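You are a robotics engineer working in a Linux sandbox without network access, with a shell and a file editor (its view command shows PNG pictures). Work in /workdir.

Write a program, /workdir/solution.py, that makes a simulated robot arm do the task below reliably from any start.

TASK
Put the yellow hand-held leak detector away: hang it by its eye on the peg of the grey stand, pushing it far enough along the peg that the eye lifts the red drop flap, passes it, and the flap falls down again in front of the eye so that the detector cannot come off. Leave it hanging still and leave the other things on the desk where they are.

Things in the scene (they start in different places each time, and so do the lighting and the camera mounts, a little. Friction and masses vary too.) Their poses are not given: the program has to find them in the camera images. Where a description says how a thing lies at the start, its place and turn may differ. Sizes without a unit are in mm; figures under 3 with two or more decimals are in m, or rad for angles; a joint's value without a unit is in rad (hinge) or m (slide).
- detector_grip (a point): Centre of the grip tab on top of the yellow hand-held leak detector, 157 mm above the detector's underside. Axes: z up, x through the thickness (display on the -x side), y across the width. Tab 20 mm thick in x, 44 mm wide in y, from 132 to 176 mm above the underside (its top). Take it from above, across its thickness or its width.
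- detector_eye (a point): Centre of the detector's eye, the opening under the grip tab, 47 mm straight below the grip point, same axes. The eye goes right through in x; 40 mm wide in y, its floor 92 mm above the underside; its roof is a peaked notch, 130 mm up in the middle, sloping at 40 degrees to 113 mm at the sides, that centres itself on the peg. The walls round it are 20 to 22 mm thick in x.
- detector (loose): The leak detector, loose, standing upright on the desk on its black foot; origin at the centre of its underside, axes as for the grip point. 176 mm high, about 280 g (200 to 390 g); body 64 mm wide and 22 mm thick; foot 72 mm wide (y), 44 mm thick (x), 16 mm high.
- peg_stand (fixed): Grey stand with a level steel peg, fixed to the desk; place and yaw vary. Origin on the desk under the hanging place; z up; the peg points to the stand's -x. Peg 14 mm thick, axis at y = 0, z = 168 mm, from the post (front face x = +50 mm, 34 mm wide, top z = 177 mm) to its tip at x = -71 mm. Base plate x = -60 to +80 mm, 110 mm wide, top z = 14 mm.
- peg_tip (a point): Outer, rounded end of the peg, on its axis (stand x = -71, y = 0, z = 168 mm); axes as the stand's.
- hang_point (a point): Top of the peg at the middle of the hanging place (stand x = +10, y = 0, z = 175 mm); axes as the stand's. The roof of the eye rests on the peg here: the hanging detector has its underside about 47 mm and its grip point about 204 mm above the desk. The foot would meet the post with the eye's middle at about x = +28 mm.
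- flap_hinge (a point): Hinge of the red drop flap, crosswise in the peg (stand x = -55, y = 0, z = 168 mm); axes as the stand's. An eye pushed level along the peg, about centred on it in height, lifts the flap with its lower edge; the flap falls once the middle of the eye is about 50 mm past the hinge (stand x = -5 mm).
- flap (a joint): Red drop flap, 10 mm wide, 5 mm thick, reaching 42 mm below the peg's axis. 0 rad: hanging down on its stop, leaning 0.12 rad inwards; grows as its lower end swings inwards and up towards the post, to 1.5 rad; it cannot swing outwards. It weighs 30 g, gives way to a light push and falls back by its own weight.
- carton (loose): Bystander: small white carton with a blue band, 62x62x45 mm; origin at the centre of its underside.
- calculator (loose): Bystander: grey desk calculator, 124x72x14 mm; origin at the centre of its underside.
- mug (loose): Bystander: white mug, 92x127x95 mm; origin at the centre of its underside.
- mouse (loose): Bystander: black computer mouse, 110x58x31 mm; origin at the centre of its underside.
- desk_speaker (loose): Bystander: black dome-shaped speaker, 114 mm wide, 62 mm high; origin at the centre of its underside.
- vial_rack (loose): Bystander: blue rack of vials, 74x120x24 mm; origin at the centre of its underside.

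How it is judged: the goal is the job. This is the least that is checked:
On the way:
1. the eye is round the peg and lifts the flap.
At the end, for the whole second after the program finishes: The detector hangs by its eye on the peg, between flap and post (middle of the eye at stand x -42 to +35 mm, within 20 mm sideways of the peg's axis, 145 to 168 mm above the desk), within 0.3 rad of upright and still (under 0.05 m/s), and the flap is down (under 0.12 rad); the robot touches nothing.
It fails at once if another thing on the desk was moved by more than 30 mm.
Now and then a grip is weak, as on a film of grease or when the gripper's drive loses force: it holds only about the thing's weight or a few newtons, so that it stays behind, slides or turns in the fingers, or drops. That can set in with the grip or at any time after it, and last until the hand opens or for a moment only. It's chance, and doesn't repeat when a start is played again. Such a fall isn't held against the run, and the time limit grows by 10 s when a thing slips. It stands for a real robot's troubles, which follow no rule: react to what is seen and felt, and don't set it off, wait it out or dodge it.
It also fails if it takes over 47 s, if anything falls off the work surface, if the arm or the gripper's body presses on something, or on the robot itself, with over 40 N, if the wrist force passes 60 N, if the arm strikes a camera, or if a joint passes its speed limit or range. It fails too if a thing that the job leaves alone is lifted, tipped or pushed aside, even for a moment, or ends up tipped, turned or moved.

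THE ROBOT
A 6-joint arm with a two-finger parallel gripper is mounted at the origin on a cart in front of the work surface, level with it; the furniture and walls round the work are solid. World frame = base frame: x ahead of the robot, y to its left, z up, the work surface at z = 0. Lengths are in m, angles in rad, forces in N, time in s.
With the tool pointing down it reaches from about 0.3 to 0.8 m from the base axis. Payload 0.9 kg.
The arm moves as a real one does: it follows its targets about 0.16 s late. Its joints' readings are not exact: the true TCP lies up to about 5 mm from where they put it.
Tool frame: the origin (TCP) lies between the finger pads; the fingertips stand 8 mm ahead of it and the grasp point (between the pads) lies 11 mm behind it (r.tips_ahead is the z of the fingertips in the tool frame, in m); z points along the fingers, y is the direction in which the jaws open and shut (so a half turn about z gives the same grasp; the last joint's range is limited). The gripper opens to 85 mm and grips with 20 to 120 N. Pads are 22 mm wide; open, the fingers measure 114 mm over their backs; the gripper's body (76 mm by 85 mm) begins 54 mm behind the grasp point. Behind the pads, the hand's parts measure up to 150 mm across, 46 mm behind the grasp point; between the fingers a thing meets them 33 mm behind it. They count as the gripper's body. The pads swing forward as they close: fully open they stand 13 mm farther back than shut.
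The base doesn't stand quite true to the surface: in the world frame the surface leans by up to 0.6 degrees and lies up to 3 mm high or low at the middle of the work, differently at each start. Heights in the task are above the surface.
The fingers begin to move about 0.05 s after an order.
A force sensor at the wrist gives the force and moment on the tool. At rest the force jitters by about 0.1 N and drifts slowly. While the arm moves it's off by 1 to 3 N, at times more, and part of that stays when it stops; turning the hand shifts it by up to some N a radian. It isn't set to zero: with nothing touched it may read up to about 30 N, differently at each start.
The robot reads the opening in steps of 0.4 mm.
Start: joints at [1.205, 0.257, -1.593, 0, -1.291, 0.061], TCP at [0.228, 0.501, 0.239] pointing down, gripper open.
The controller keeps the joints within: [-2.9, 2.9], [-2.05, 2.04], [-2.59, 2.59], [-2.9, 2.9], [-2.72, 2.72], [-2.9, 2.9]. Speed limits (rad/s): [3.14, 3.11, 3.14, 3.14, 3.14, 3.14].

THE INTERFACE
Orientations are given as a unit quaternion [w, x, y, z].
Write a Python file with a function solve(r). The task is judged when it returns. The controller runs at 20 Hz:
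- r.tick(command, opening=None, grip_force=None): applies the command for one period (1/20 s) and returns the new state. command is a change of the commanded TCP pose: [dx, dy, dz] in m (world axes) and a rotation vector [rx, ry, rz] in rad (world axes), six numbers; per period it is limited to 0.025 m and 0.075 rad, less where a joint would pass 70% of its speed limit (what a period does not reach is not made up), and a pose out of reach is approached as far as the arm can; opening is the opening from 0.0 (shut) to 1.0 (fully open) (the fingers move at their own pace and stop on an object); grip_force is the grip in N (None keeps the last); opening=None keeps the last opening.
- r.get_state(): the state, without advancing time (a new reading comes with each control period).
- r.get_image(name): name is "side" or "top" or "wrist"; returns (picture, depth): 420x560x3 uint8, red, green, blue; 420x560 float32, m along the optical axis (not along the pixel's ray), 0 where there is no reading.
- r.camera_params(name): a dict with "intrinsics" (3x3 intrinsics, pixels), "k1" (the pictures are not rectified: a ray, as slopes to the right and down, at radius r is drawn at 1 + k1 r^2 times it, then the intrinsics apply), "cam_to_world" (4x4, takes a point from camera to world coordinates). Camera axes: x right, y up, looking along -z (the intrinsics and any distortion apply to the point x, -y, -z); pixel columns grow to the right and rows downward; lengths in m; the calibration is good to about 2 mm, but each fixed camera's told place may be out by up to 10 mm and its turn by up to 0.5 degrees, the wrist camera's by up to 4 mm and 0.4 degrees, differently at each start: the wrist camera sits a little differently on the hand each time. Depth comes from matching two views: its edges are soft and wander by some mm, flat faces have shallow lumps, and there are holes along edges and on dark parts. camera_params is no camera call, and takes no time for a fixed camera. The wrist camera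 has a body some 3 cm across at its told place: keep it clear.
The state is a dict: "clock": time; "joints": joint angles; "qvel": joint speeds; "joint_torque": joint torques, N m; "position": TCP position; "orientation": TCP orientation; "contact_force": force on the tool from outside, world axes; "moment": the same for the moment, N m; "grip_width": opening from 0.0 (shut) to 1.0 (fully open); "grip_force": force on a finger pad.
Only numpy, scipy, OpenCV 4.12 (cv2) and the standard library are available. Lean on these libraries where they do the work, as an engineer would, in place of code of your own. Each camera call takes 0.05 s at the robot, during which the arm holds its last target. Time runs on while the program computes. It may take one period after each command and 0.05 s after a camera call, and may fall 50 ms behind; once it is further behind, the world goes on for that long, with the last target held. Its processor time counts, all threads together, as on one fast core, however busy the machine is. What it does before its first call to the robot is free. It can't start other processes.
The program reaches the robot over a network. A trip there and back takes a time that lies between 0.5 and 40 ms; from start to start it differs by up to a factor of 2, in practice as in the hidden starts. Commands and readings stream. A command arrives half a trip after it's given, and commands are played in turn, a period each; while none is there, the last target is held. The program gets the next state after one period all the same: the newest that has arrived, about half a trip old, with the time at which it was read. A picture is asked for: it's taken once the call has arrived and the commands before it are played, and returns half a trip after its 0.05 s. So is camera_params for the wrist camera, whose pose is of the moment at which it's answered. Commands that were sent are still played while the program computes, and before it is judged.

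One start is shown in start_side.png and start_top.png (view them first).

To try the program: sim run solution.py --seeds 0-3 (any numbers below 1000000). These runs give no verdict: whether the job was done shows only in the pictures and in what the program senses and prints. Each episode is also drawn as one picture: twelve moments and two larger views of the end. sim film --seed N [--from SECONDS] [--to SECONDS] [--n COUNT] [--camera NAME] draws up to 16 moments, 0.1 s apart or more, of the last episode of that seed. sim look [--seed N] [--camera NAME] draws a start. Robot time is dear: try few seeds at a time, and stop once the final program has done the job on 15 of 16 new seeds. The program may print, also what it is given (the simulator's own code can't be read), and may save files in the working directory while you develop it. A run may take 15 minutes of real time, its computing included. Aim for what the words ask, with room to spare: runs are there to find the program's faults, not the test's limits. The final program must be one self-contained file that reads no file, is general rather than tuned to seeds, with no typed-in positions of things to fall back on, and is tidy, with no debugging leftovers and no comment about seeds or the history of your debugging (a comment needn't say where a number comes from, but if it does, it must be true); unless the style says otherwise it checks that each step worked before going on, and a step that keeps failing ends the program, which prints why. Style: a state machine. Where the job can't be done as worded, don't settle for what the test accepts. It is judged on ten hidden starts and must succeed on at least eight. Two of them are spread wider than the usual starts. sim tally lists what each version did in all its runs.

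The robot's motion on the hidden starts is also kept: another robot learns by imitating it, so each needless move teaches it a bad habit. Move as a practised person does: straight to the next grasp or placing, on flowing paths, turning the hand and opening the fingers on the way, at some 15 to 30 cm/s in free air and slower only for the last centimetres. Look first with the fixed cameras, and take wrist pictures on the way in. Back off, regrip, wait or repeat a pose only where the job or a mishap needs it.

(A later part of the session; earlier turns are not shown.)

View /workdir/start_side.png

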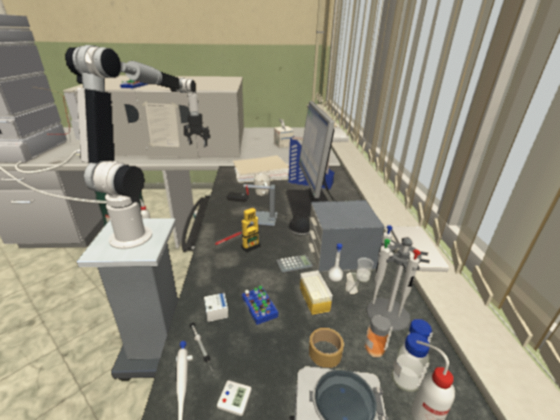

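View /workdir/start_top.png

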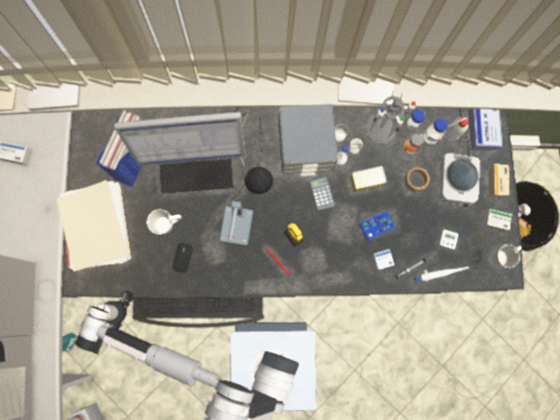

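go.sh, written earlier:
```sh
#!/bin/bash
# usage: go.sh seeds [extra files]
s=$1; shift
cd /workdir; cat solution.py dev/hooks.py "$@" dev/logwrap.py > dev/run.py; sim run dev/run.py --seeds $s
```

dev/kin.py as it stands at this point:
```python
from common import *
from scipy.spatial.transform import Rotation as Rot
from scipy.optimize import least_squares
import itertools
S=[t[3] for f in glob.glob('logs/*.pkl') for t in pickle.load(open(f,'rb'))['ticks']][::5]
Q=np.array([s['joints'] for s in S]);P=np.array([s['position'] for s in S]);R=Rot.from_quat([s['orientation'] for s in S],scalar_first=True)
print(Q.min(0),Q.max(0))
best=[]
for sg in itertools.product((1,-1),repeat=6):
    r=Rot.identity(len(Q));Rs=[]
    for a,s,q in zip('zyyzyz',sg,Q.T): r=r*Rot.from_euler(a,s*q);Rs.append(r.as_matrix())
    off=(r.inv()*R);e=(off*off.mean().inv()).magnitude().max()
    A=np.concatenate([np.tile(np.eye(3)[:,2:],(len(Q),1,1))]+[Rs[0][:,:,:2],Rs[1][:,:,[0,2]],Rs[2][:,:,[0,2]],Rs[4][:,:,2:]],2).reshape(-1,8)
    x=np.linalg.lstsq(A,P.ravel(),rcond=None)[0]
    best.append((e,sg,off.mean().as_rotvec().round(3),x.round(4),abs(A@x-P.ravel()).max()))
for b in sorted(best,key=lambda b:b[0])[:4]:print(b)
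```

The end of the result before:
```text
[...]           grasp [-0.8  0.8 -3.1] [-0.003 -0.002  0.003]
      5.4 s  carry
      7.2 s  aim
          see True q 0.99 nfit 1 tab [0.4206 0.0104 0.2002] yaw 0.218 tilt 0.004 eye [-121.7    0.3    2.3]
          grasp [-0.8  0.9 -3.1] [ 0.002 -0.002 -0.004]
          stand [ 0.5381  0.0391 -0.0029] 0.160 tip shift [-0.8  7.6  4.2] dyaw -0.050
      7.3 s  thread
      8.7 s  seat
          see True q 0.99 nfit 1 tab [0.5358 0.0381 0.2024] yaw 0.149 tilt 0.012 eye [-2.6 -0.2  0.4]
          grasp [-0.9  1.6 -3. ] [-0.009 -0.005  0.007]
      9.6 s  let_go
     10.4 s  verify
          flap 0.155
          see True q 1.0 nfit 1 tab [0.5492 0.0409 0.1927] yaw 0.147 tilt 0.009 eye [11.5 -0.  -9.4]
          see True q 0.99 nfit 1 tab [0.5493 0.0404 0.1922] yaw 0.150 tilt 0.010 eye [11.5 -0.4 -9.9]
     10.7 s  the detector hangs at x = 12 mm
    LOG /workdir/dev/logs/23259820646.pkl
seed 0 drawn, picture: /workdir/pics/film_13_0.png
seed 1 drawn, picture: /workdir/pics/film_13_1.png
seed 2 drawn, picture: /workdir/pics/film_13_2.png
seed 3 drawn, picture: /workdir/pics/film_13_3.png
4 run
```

```bash
cd /workdir/dev; cat > tr.py <<'E'
import pickle,sys,numpy as np
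d=pickle.load(open('logs/%s.pkl'%sys.argv[1],'rb'));a,b=float(sys.argv[2]),float(sys.argv[3]);k=int(sys.argv[4]) if len(sys.argv)>4 else 1
f0=d['ticks'][0][3]['contact_force'];last=None
for i,t in enumerate(d['ticks']):
    s=t[3]
    if last is not None and a<=s['clock']<=b and i%k==0:
        print('%.2f'%s['clock'],'cmd %.3f w %.2f'%(np.linalg.norm(t[0][:3])*20,np.linalg.norm(t[0][3:])*20),'v %.3f'%(np.linalg.norm(s['position']-last['position'])/max(s['clock']-last['clock'],1e-3)),s['position'].round(4),(s['contact_force']-f0).round(1),'w%.1f'%(s['grip_width']*85),'g%.0f'%s['grip_force'],s['joints'].round(2) if len(sys.argv)>5 else '')
    last=s
E
python tr.py 23260234387 2.3 11
```

View /workdir/pics/film_13_0.png

```text
2.30 cmd 0.277 w 0.32 v 0.277 [0.3958 0.0891 0.2637] [0.6 1.3 1.5] w85.2 g0 
2.35 cmd 0.277 w 0.31 v 0.276 [0.4011 0.0764 0.2645] [ 0.7  0.1 -0.7] w85.2 g0 
2.40 cmd 0.277 w 0.30 v 0.276 [0.4063 0.0636 0.2653] [ 0.7 -0.8 -1.3] w85.2 g0 
2.45 cmd 0.277 w 0.28 v 0.276 [0.4116 0.0509 0.266 ] [ 0.4  0.9 -0.7] w85.2 g0 
2.50 cmd 0.277 w 0.27 v 0.276 [0.4168 0.0381 0.2668] [-0.3 -0.5 -0.8] w85.2 g0 
2.55 cmd 0.277 w 0.25 v 0.277 [0.422  0.0253 0.2676] [ 0.2 -0.3  0.1] w85.2 g0 
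2.60 cmd 0.277 w 0.23 v 0.276 [0.4273 0.0125 0.2684] [-0.1 -1.9 -0.2] w85.2 g0 
2.65 cmd 0.277 w 0.22 v 0.276 [ 4.325e-01 -2.000e-04  2.692e-01] [ 1.3 -0.6  0.5] w85.2 g0 
2.70 cmd 0.277 w 0.20 v 0.277 [ 0.4378 -0.013   0.27  ] [ 0.4  0.9 -1.3] w85.2 g0 
2.75 cmd 0.277 w 0.18 v 0.276 [ 0.443  -0.0258  0.2708] [ 2.   1.4 -2.1] w85.2 g0 
2.80 cmd 0.277 w 0.07 v 0.277 [ 0.4482 -0.0386  0.2715] [ 2.  -0.3 -2. ] w85.2 g0 
2.85 cmd 0.277 w 0.00 v 0.277 [ 0.4535 -0.0513  0.2723] [ 1.5 -1.8  1.2] w85.2 g0 
2.90 cmd 0.277 w 0.00 v 0.277 [ 0.4587 -0.0641  0.2731] [ 1.3 -1.6  0.8] w85.2 g0 
2.95 cmd 0.266 w 0.00 v 0.277 [ 0.464  -0.0769  0.2737] [ 1.8 -0.3  1. ] w85.2 g0 
3.00 cmd 0.233 w 0.00 v 0.277 [ 0.4693 -0.0897  0.2742] [-0.6 -3.   1.1] w85.2 g0 
3.05 cmd 0.198 w 0.00 v 0.275 [ 0.4745 -0.1024  0.2743] [ 0.2 -2.1  2.1] w85.2 g0 
3.10 cmd 0.165 w 0.00 v 0.267 [ 0.4796 -0.1148  0.2739] [2.1 0.9 1. ] w85.2 g0 
3.15 cmd 0.134 w 0.00 v 0.248 [ 0.4841 -0.1263  0.2729] [ 1.5 -0.8 -0.1] w85.2 g0 
3.20 cmd 0.131 w 0.00 v 0.217 [ 0.4877 -0.1364  0.2713] [ 0.7 -2.   0.1] w85.2 g0 
3.25 cmd 0.144 w 0.00 v 0.183 [ 0.4903 -0.1448  0.2689] [ 0.8 -1.6  0.9] w85.2 g0 
3.30 cmd 0.123 w 0.00 v 0.160 [ 0.4932 -0.1514  0.2653] [ 1.3 -2.1  0.4] w85.2 g0 
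3.35 cmd 0.109 w 0.00 v 0.139 [ 0.4954 -0.1557  0.2604] [-0.2 -2.5 -0.6] w85.2 g0 
3.49 cmd 0.118 w 0.05 v 0.109 [ 0.4993 -0.1594  0.2459] [ 1.2  0.1 -1.3] w85.2 g0 
3.54 cmd 0.147 w 0.08 v 0.077 [ 0.499  -0.1593  0.242 ] [ 1.1 -0.7 -1.7] w85.2 g0 
3.59 cmd 0.153 w 0.11 v 0.056 [ 0.4992 -0.1594  0.2392] [ 0.4 -0.1  0.4] w85.2 g0 
3.64 cmd 0.153 w 0.12 v 0.074 [ 0.4995 -0.16    0.2356] [ 0.  -0.6 -0.6] w85.2 g0 
3.69 cmd 0.153 w 0.12 v 0.109 [ 0.4994 -0.1611  0.2302] [ 0.7 -1.2  1. ] w85.2 g0 
3.74 cmd 0.153 w 0.11 v 0.138 [ 0.4988 -0.1624  0.2234] [ 0.7 -1.2  0. ] w85.2 g0 
3.79 cmd 0.153 w 0.09 v 0.154 [ 0.4982 -0.1639  0.2159] [ 0.8 -1.5  0.5] w85.2 g0 
3.84 cmd 0.153 w 0.07 v 0.158 [ 0.4976 -0.1653  0.2082] [ 1.9 -0.2  0.6] w85.2 g0 
3.89 cmd 0.153 w 0.00 v 0.156 [ 0.4971 -0.1665  0.2005] [ 1.3 -0.7 -1.1] w85.2 g0 
3.94 cmd 0.147 w 0.00 v 0.153 [ 0.4968 -0.1674  0.1929] [ 0.2  0.2 -1.3] w85.2 g0 
3.99 cmd 0.118 w 0.00 v 0.152 [ 0.4966 -0.1681  0.1854] [0.5 0.4 0.7] w85.2 g0 
4.04 cmd 0.090 w 0.00 v 0.151 [ 0.4964 -0.1686  0.1778] [ 0.7 -0.9  1. ] w85.2 g0 
4.09 cmd 0.078 w 0.00 v 0.146 [ 0.4962 -0.1688  0.1705] [ 1.1 -1.5  0.2] w85.2 g0 
4.14 cmd 0.048 w 0.00 v 0.132 [ 0.496  -0.1689  0.1639] [ 1.  -2.5 -1. ] w85.2 g0 
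4.19 cmd 0.016 w 0.00 v 0.112 [ 0.4959 -0.1689  0.1583] [ 1.7 -1.7 -0.1] w85.2 g0 
4.24 cmd 0.000 w 0.00 v 0.091 [ 0.4959 -0.1689  0.1538] [ 1.1 -1.1  0.1] w85.2 g0 
4.29 cmd 0.000 w 0.00 v 0.066 [ 0.4959 -0.1689  0.1505] [ 0.6 -0.5 -0.4] w85.2 g0 
4.34 cmd 0.000 w 0.00 v 0.040 [ 0.4959 -0.1688  0.1485] [ 0.5 -0.8 -0.9] w85.2 g0 
4.39 cmd 0.000 w 0.00 v 0.019 [ 0.496  -0.1688  0.1476] [ 0.4 -0.3 -0.4] w85.2 g0 
4.44 cmd 0.000 w 0.00 v 0.006 [ 0.4962 -0.1689  0.1473] [ 0.9 -0.6 -0.3] w84.4 g0 
4.49 cmd 0.000 w 0.00 v 0.003 [ 0.4963 -0.1689  0.1472] [ 0.7 -0.4 -0.3] w78.4 g0 
4.54 cmd 0.000 w 0.00 v 0.001 [ 0.4964 -0.1689  0.1472] [ 0.8 -0.5 -0.1] w71.7 g0 
4.59 cmd 0.000 w 0.00 v 0.001 [ 0.4964 -0.1689  0.1471] [ 0.8 -0.6 -0.2] w64.9 g0 
4.64 cmd 0.000 w 0.00 v 0.001 [ 0.4963 -0.169   0.1471] [ 0.9 -0.6 -0.1] w57.4 g0 
4.69 cmd 0.000 w 0.00 v 0.001 [ 0.4963 -0.169   0.1471] [ 0.6 -0.7 -0.1] w50.3 g0 
4.74 cmd 0.000 w 0.00 v 0.005 [ 0.4964 -0.1688  0.1472] [-3.8  5.3 10. ] w43.5 g43 
4.79 cmd 0.016 w 0.00 v 0.003 [ 0.4964 -0.1686  0.1472] [-1.5  1.7 10.4] w43.5 g43 
4.84 cmd 0.047 w 0.00 v 0.001 [ 0.4964 -0.1686  0.1471] [-1.8  1.9 10.7] w43.5 g43 
4.89 cmd 0.079 w 0.00 v 0.000 [ 0.4964 -0.1686  0.1471] [-1.8  1.9 10.7] w43.5 g43 
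4.94 cmd 0.111 w 0.00 v 0.001 [ 0.4964 -0.1686  0.1471] [-0.9  1.4 10.2] w43.5 g43 
4.99 cmd 0.139 w 0.00 v 0.005 [ 0.4961 -0.1686  0.1472] [ 2.1 -1.8  3.5] w43.5 g42 
5.04 cmd 0.143 w 0.00 v 0.028 [ 0.4949 -0.1682  0.1477] [ 0.8 -1.6 -4.6] w43.5 g41 
5.09 cmd 0.136 w 0.00 v 0.068 [ 0.493  -0.1677  0.1506] [-0.8 -0.4 -5.7] w43.5 g42 
5.14 cmd 0.115 w 0.00 v 0.114 [ 0.4931 -0.1677  0.1563] [-1.9 -1.4 -6.7] w43.5 g41 
5.19 cmd 0.114 w 0.00 v 0.153 [ 0.4941 -0.168   0.1639] [ 0.1 -2.7 -4. ] w43.5 g41 
5.33 cmd 0.097 w 0.00 v 0.147 [ 0.4963 -0.1686  0.1845] [ 1.1 -0.8 -2.5] w43.5 g41 
5.38 cmd 0.070 w 0.00 v 0.081 [ 0.4967 -0.1687  0.1886] [ 0.8 -0.3 -2.4] w43.5 g41 
5.43 cmd 0.104 w 0.02 v 0.050 [ 0.4964 -0.1686  0.191 ] [ 0.9 -0.6 -3.1] w43.5 g41 
5.48 cmd 0.139 w 0.25 v 0.049 [ 0.4957 -0.1684  0.1934] [ 0.6 -1.3 -2.9] w43.5 g41 
5.53 cmd 0.174 w 0.37 v 0.051 [ 0.4949 -0.1679  0.1957] [ 0.5 -1.5 -3.3] w43.5 g42 
5.58 cmd 0.208 w 0.52 v 0.075 [ 0.4949 -0.1657  0.1988] [ 0.6 -1.8 -1.8] w43.5 g42 
5.63 cmd 0.219 w 0.63 v 0.103 [ 0.4943 -0.1611  0.2012] [ 0.4 -1.1 -2.5] w43.5 g42 
5.68 cmd 0.219 w 0.70 v 0.145 [ 0.4923 -0.1544  0.2026] [ 2.2 -0.3 -1.1] w43.5 g42 
5.73 cmd 0.219 w 0.76 v 0.180 [ 0.4893 -0.1459  0.2033] [ 2.7 -2.2 -1.3] w43.5 g42 
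5.78 cmd 0.219 w 0.81 v 0.204 [ 0.4859 -0.1363  0.2038] [ 1.6 -3.3 -1.6] w43.5 g42 
5.83 cmd 0.219 w 0.85 v 0.216 [ 0.4821 -0.1262  0.2042] [ 1.7 -2.5 -3.3] w43.5 g42 
5.88 cmd 0.219 w 0.88 v 0.221 [ 0.4783 -0.1158  0.2045] [ 0.8 -2.6 -0.9] w43.5 g42 
5.93 cmd 0.219 w 0.89 v 0.220 [ 0.4748 -0.1054  0.2047] [ 3.1 -0.4 -0.9] w43.5 g42 
5.98 cmd 0.219 w 0.90 v 0.219 [ 0.4715 -0.095   0.2048] [ 2.7 -0.5 -1.6] w43.5 g42 
6.03 cmd 0.219 w 0.89 v 0.219 [ 0.468  -0.0846  0.2049] [ 1.3 -1.1 -2.3] w43.5 g42 
6.08 cmd 0.219 w 0.87 v 0.220 [ 0.4647 -0.0741  0.2049] [ 1.   0.2 -3.2] w43.5 g42 
6.13 cmd 0.219 w 0.84 v 0.219 [ 0.4616 -0.0636  0.205 ] [-0.4 -1.4 -2.8] w43.5 g42 
6.18 cmd 0.219 w 0.80 v 0.219 [ 0.4588 -0.053   0.205 ] [ 0.  -1.5 -1. ] w43.5 g42 
6.23 cmd 0.219 w 0.75 v 0.219 [ 0.4566 -0.0423  0.2051] [-1.  -2.3 -2.5] w43.5 g42 
6.28 cmd 0.219 w 0.69 v 0.219 [ 0.4548 -0.0315  0.2052] [-1.5 -1.9 -2.3] w43.5 g42 
6.33 cmd 0.219 w 0.61 v 0.218 [ 0.4537 -0.0207  0.2052] [-1.4 -2.7 -1.1] w43.5 g42 
6.38 cmd 0.219 w 0.53 v 0.218 [ 0.4535 -0.0098  0.2053] [ 0.4 -2.1 -3. ] w43.5 g42 
6.43 cmd 0.206 w 0.41 v 0.217 [0.4536 0.0011 0.2053] [-0.4 -1.5 -3.8] w43.5 g42 
6.48 cmd 0.171 w 0.09 v 0.213 [0.4539 0.0117 0.2053] [-1.8 -2.4 -3.4] w43.5 g42 
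6.53 cmd 0.136 w 0.00 v 0.213 [0.456  0.0222 0.2055] [-1.9 -2.8 -2.7] w43.5 g42 
6.58 cmd 0.112 w 0.00 v 0.208 [0.4594 0.032  0.2058] [-0.9 -2.3 -3.4] w43.5 g42 
6.63 cmd 0.121 w 0.00 v 0.189 [0.4636 0.0405 0.206 ] [ 0.4 -0.7 -3.1] w43.5 g42 
6.68 cmd 0.100 w 0.00 v 0.158 [0.4683 0.0469 0.2059] [ 2.7 -0.5 -2. ] w43.5 g42 
6.73 cmd 0.074 w 0.00 v 0.125 [0.4732 0.0508 0.2058] [ 0.2 -0.6 -2.6] w43.5 g42 
6.78 cmd 0.070 w 0.00 v 0.111 [0.4785 0.0522 0.2054] [ 0.8 -1.9 -3.3] w43.5 g42 
6.83 cmd 0.070 w 0.00 v 0.101 [0.4835 0.0527 0.2047] [ 2.  -1.8 -2.4] w43.5 g42 
6.98 cmd 0.080 w 0.13 v 0.075 [0.4945 0.0507 0.203 ] [ 1.9 -1.5 -2.5] w43.5 g42 
7.03 cmd 0.089 w 0.21 v 0.041 [0.4963 0.0499 0.2027] [ 1.7 -2.1 -3. ] w43.5 g42 
7.08 cmd 0.089 w 0.25 v 0.029 [0.4975 0.049  0.2028] [ 0.6 -1.1 -3. ] w43.5 g42 
7.13 cmd 0.089 w 0.26 v 0.051 [0.4995 0.0477 0.2036] [-0.2 -0.7 -2.1] w43.5 g42 
7.18 cmd 0.089 w 0.24 v 0.076 [0.5026 0.0458 0.2046] [ 0.2 -0.6 -2.1] w43.5 g42 
7.23 cmd 0.089 w 0.19 v 0.089 [0.5063 0.0434 0.2056] [ 0.7 -0.  -3.2] w43.5 g42 
7.28 cmd 0.089 w 0.08 v 0.092 [0.5102 0.041  0.2063] [ 1.1 -1.7 -3.4] w43.5 g42 
7.33 cmd 0.089 w 0.00 v 0.090 [0.5141 0.039  0.2067] [ 1.5 -2.2 -2.9] w43.5 g42 
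7.38 cmd 0.089 w 0.00 v 0.087 [0.5182 0.0376 0.2069] [ 0.6 -1.1 -2.4] w43.5 g42 
7.43 cmd 0.089 w 0.00 v 0.086 [0.5224 0.0365 0.2069] [ 0.5 -0.5 -2.9] w43.5 g42 
7.48 cmd 0.089 w 0.00 v 0.087 [0.5266 0.0355 0.2068] [ 0.9 -0.8 -3.1] w43.5 g42 
7.53 cmd 0.089 w 0.00 v 0.087 [0.5309 0.0346 0.2066] [ 1.1 -0.7 -3.1] w43.5 g42 
7.58 cmd 0.089 w 0.00 v 0.088 [0.5352 0.0336 0.2064] [ 1.8 -1.3 -3.6] w43.5 g42 
7.63 cmd 0.089 w 0.00 v 0.087 [0.5394 0.0327 0.2063] [ 0.3 -1.3 -3.5] w43.5 g42 
7.68 cmd 0.089 w 0.00 v 0.088 [0.5437 0.0317 0.2063] [-0.4 -1.3 -2.9] w43.5 g42 
7.73 cmd 0.089 w 0.00 v 0.089 [0.5481 0.0307 0.2063] [ 0.2 -0.4 -2.9] w43.5 g42 
7.78 cmd 0.089 w 0.00 v 0.090 [0.5524 0.0298 0.2062] [ 2.3  2.1 -3.4] w43.5 g42 
7.83 cmd 0.089 w 0.00 v 0.088 [0.5567 0.0288 0.2062] [ 1.1  0.5 -3. ] w43.5 g41 
7.88 cmd 0.089 w 0.00 v 0.090 [0.5611 0.0277 0.2063] [ 1.  -0.2 -2.1] w43.5 g41 
7.93 cmd 0.089 w 0.00 v 0.090 [0.5654 0.0267 0.2063] [ 0.6  0.4 -1.7] w43.5 g27 
7.98 cmd 0.089 w 0.00 v 0.090 [0.5698 0.0256 0.2063] [-0.8 -1.3 -3.6] w43.2 g49 
8.03 cmd 0.089 w 0.00 v 0.088 [0.5741 0.0245 0.2063] [ 0.6 -1.8 -3.9] w43.2 g49 
8.08 cmd 0.089 w 0.00 v 0.090 [0.5784 0.0234 0.2063] [ 1.  -0.7 -2.8] w43.2 g49 
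8.13 cmd 0.069 w 0.00 v 0.090 [0.5828 0.0223 0.2063] [ 0.4 -1.7 -3.1] w43.2 g49 
8.18 cmd 0.050 w 0.00 v 0.089 [0.5871 0.0212 0.2063] [ 0.7 -0.5 -3. ] w43.2 g49 
8.23 cmd 0.050 w 0.00 v 0.086 [0.5913 0.0202 0.2063] [ 0.9 -1.2 -2.3] w43.2 g49 
8.28 cmd 0.050 w 0.00 v 0.077 [0.595  0.0192 0.2061] [ 1.8 -1.4 -3.5] w43.2 g49 
8.33 cmd 0.050 w 0.00 v 0.064 [0.5981 0.0184 0.206 ] [ 1.3 -2.7 -2.4] w43.2 g49 
8.48 cmd 0.036 w 0.06 v 0.050 [0.6054 0.0166 0.2061] [ 1.2 -1.7 -2.4] w43.2 g49 
8.53 cmd 0.036 w 0.08 v 0.026 [0.6067 0.0163 0.206 ] [ 1.3 -1.2 -3.3] w43.2 g49 
8.58 cmd 0.036 w 0.10 v 0.015 [0.6074 0.0162 0.206 ] [ 0.9 -1.3 -3.5] w43.2 g49 
8.63 cmd 0.036 w 0.10 v 0.018 [0.6083 0.0161 0.2062] [ 1.1 -2.2 -3.5] w43.2 g49 
8.68 cmd 0.033 w 0.08 v 0.018 [0.6092 0.0161 0.2063] [ 1.1 -1.7 -3.3] w43.2 g49 
8.73 cmd 0.034 w 0.06 v 0.024 [0.6104 0.0162 0.2063] [ 1.2 -1.3 -2.3] w43.2 g49 
8.78 cmd 0.014 w 0.02 v 0.039 [0.6124 0.0161 0.206 ] [ 2.4 -1.1 -2.9] w43.2 g49 
8.83 cmd 0.000 w 0.00 v 0.038 [0.6141 0.0156 0.2054] [ 0.9 -1.3 -4. ] w43.2 g49 
8.88 cmd 0.000 w 0.00 v 0.032 [0.6156 0.0153 0.2051] [ 0.9 -1.4 -3.5] w43.2 g49 
8.93 cmd 0.000 w 0.00 v 0.023 [0.6167 0.0151 0.205 ] [ 0.3 -1.4 -2.8] w43.2 g49 
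8.98 cmd 0.000 w 0.00 v 0.013 [0.6174 0.015  0.205 ] [ 1.1 -1.6 -2.3] w43.2 g49 
9.03 cmd 0.000 w 0.00 v 0.007 [0.6175 0.0149 0.2046] [ 1.  -1.7 -2.2] w43.2 g49 
9.08 cmd 0.000 w 0.00 v 0.010 [0.6172 0.0148 0.2042] [ 0.5 -1.8 -2.7] w43.2 g49 
9.13 cmd 0.000 w 0.00 v 0.010 [0.6169 0.0147 0.2038] [ 1.  -1.6 -2.8] w43.2 g49 
9.18 cmd 0.000 w 0.00 v 0.007 [0.6167 0.0147 0.2035] [ 0.9 -1.5 -3. ] w43.2 g49 
9.23 cmd 0.000 w 0.00 v 0.005 [0.6166 0.0146 0.2033] [ 0.7 -1.3 -1.9] w43.5 g14 
9.28 cmd 0.000 w 0.00 v 0.004 [0.6167 0.0144 0.2033] [ 1.2 -1.5 -0.1] w50.3 g0 
9.33 cmd 0.000 w 0.00 v 0.001 [0.6167 0.0144 0.2033] [ 1.  -1.3 -0.2] w57.4 g0 
9.38 cmd 0.000 w 0.00 v 0.001 [0.6168 0.0144 0.2034] [ 1.  -1.3 -0.1] w64.5 g0 
9.43 cmd 0.017 w 0.00 v 0.001 [0.6167 0.0144 0.2033] [ 1.2 -1.4  0.3] w71.7 g0 
9.48 cmd 0.050 w 0.00 v 0.004 [0.6166 0.0144 0.2032] [ 0.9 -1.5  0.2] w78.4 g0 
9.53 cmd 0.084 w 0.00 v 0.002 [0.6165 0.0144 0.2031] [ 1.1 -1.4  0. ] w84.1 g0 
9.58 cmd 0.117 w 0.00 v 0.000 [0.6165 0.0144 0.2031] [ 1.1 -1.4  0. ] w84.8 g0 
9.63 cmd 0.151 w 0.00 v 0.010 [0.616  0.0144 0.2031] [ 2.4 -1.8  0.3] w85.2 g0 
9.68 cmd 0.184 w 0.00 v 0.034 [0.6145 0.0143 0.2038] [ 1.3 -1.7 -0.7] w85.2 g0 
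9.73 cmd 0.196 w 0.00 v 0.073 [0.6139 0.0142 0.2074] [ 1.  -1.7 -1.4] w85.2 g0 
9.78 cmd 0.184 w 0.00 v 0.133 [0.6141 0.0142 0.2141] [ 1.  -1.  -0.9] w85.2 g0 
9.83 cmd 0.151 w 0.00 v 0.178 [0.6145 0.0142 0.2229] [ 1.1 -0.8 -0. ] w85.2 g0 
9.88 cmd 0.117 w 0.00 v 0.193 [0.6149 0.0142 0.2326] [ 0.4 -1.8 -0.1] w85.2 g0 
9.93 cmd 0.084 w 0.00 v 0.187 [0.6151 0.0142 0.242 ] [ 0.1 -0.4 -0.6] w85.2 g0 
9.98 cmd 0.050 w 0.00 v 0.168 [0.6151 0.0142 0.2503] [-0.8 -0.1 -0.4] w85.2 g0 
10.03 cmd 0.017 w 0.00 v 0.141 [0.6151 0.0142 0.2574] [ 1.5  0.6 -0.9] w85.2 g0
```

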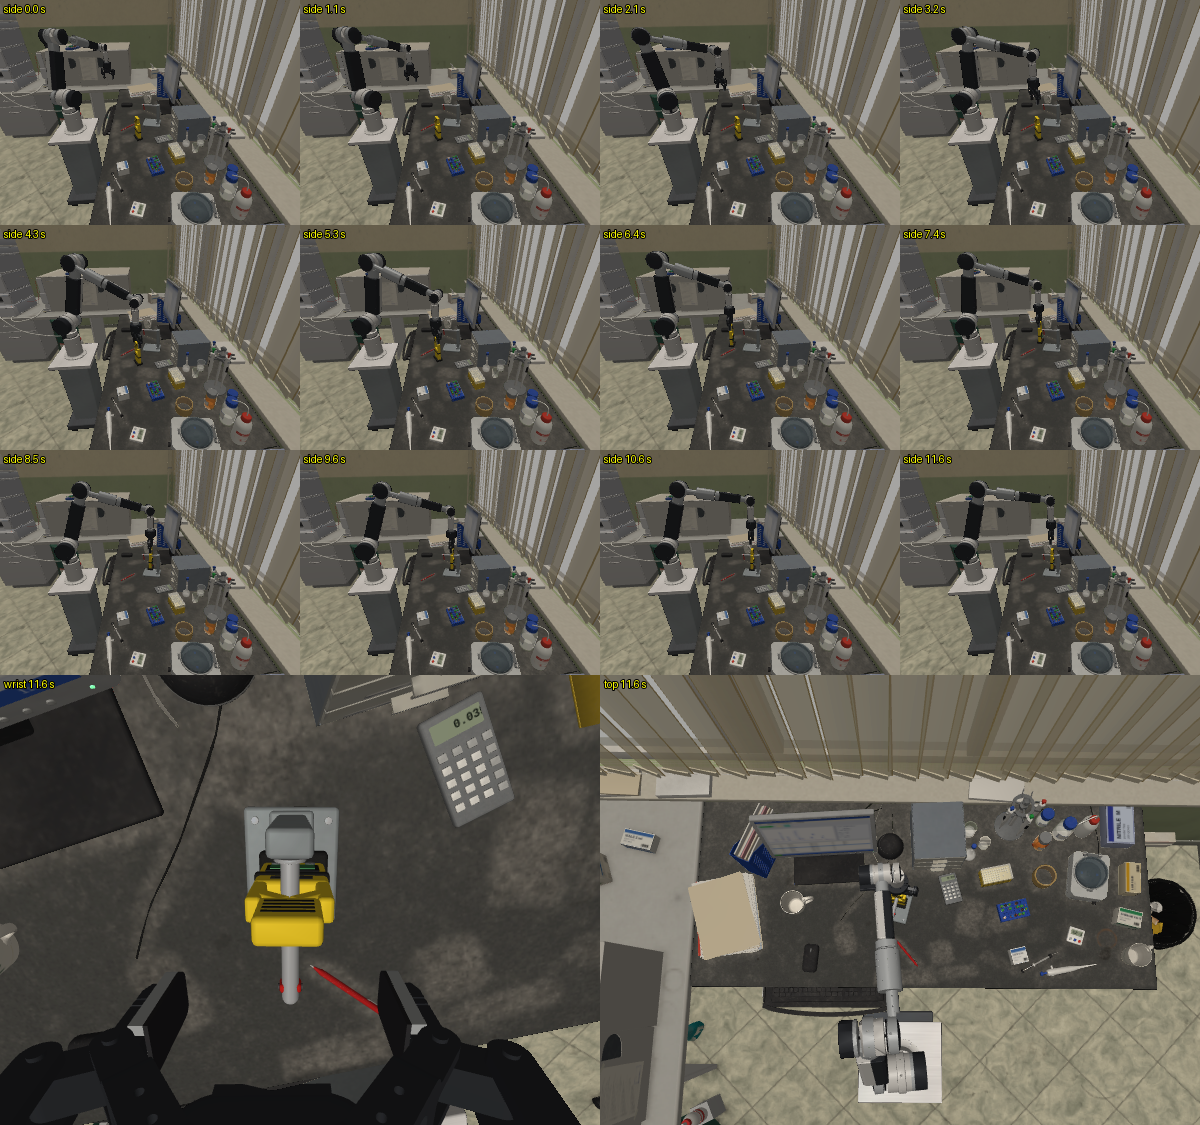

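```bash
cd /workdir/dev; cat > tilt.py <<'E'
def solve(r):
    a=Arm(r);D=turn('x',np.pi)
    for p,R in (((.42,0,.36),turn('x',.7)@D),((.45,0,.36),turn('y',.7)@D),((.52,0,.36),turn('x',-.7)@turn('z',.5)@D),((.56,0,.33),turn('y',-.7)@D)):
        a.move(pose(p,R));print(a.settle(),a.state['joints'].round(2),a.state['contact_force'])
E
./go.sh 0 dev/tilt.py; sed -i 's/Rs\[4\]\[:,:,2:\]\],2).reshape(-1,8)/Rs[3][:,:,:2],Rs[4],Rs[5][:,:,:2]],2).reshape(-1,14)/' kin.py; python kin.py
```

```text
seed 0: ran (7.97 s)
  peaks (forces smoothed over 0.04 s; joint_speed as a share of its limit): {'wrist_N': 0.94, 'joint_speed': 0.35}
  printed:
    True [-0.38  0.01 -1.7   0.65 -1.7  -0.38] [  7.38145092  10.47529894 -19.59791661]
    True [ 0.05  0.46 -1.22  0.05 -2.16  0.06] [  7.29504701  11.31140795 -20.69746944]
    True [ 0.4   0.24 -1.55 -0.63 -1.65 -0.05] [  6.45824962  10.11002102 -20.95587814]
    True [ 0.1  -0.2  -2.03 -0.11 -0.63  0.15] [  6.51964384  10.83362004 -18.88125316]
    LOG /workdir/dev/logs/23313790181.pkl
seed 0 drawn, picture: /workdir/pics/film_14_0.png
1 run
[-0.44283914 -0.24806124 -2.04923    -0.6318256  -2.16742449 -2.0091811 ] [ 1.20462241  0.45774299 -1.20804755  0.64827983 -0.68141889  0.49873285]
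(np.float64(6.411920092718466e-16), (1, 1, -1, 1, -1, 1), array([ 0.   , -0.   ,  3.142]), array([ 0.2706, -0.    ,  0.0126,  0.    ,  0.4097,  0.    ,  0.4628,
        0.    , -0.0229, -0.    , -0.023 ,  0.2999,  0.    , -0.    ]), np.float64(1.4286532026841492e-15))
(np.float64(0.7217227125827694), (1, 1, 1, -1, 1, 1), array([ 0.344,  0.043, -3.118]), array([ 0.2759,  0.0815, -0.0072,  0.8062, -0.3546,  0.7457,  0.4245,
       -0.643 , -0.012 ,  0.009 , -0.012 , -0.3527,  0.0013, -0.0021]), np.float64(0.0655607404838266))
(np.float64(0.7255051677360386), (1, -1, -1, 1, -1, 1), array([0.373, 0.047, 3.115]), array([ 0.3489,  0.8875,  0.044 , -0.7161,  0.2444, -0.0612,  0.4096,
        0.1688, -0.0398,  0.0917, -0.0398,  0.126 , -0.002 ,  0.0024]), np.float64(0.0960224560040489))
(np.float64(1.0004351061824517), (1, 1, 1, -1, -1, -1), array([-3.019,  0.007,  0.417]), array([ 1.8440e-01, -1.2890e-01, -2.4100e-02,  1.1989e+00, -1.0010e-01,
        6.0700e-01,  7.0490e-01, -1.0900e-02, -4.6000e-03,  7.1100e-02,
       -4.6000e-03, -2.9700e-01,  4.0000e-04,  0.0000e+00]), np.float64(0.12257283255747348))
```

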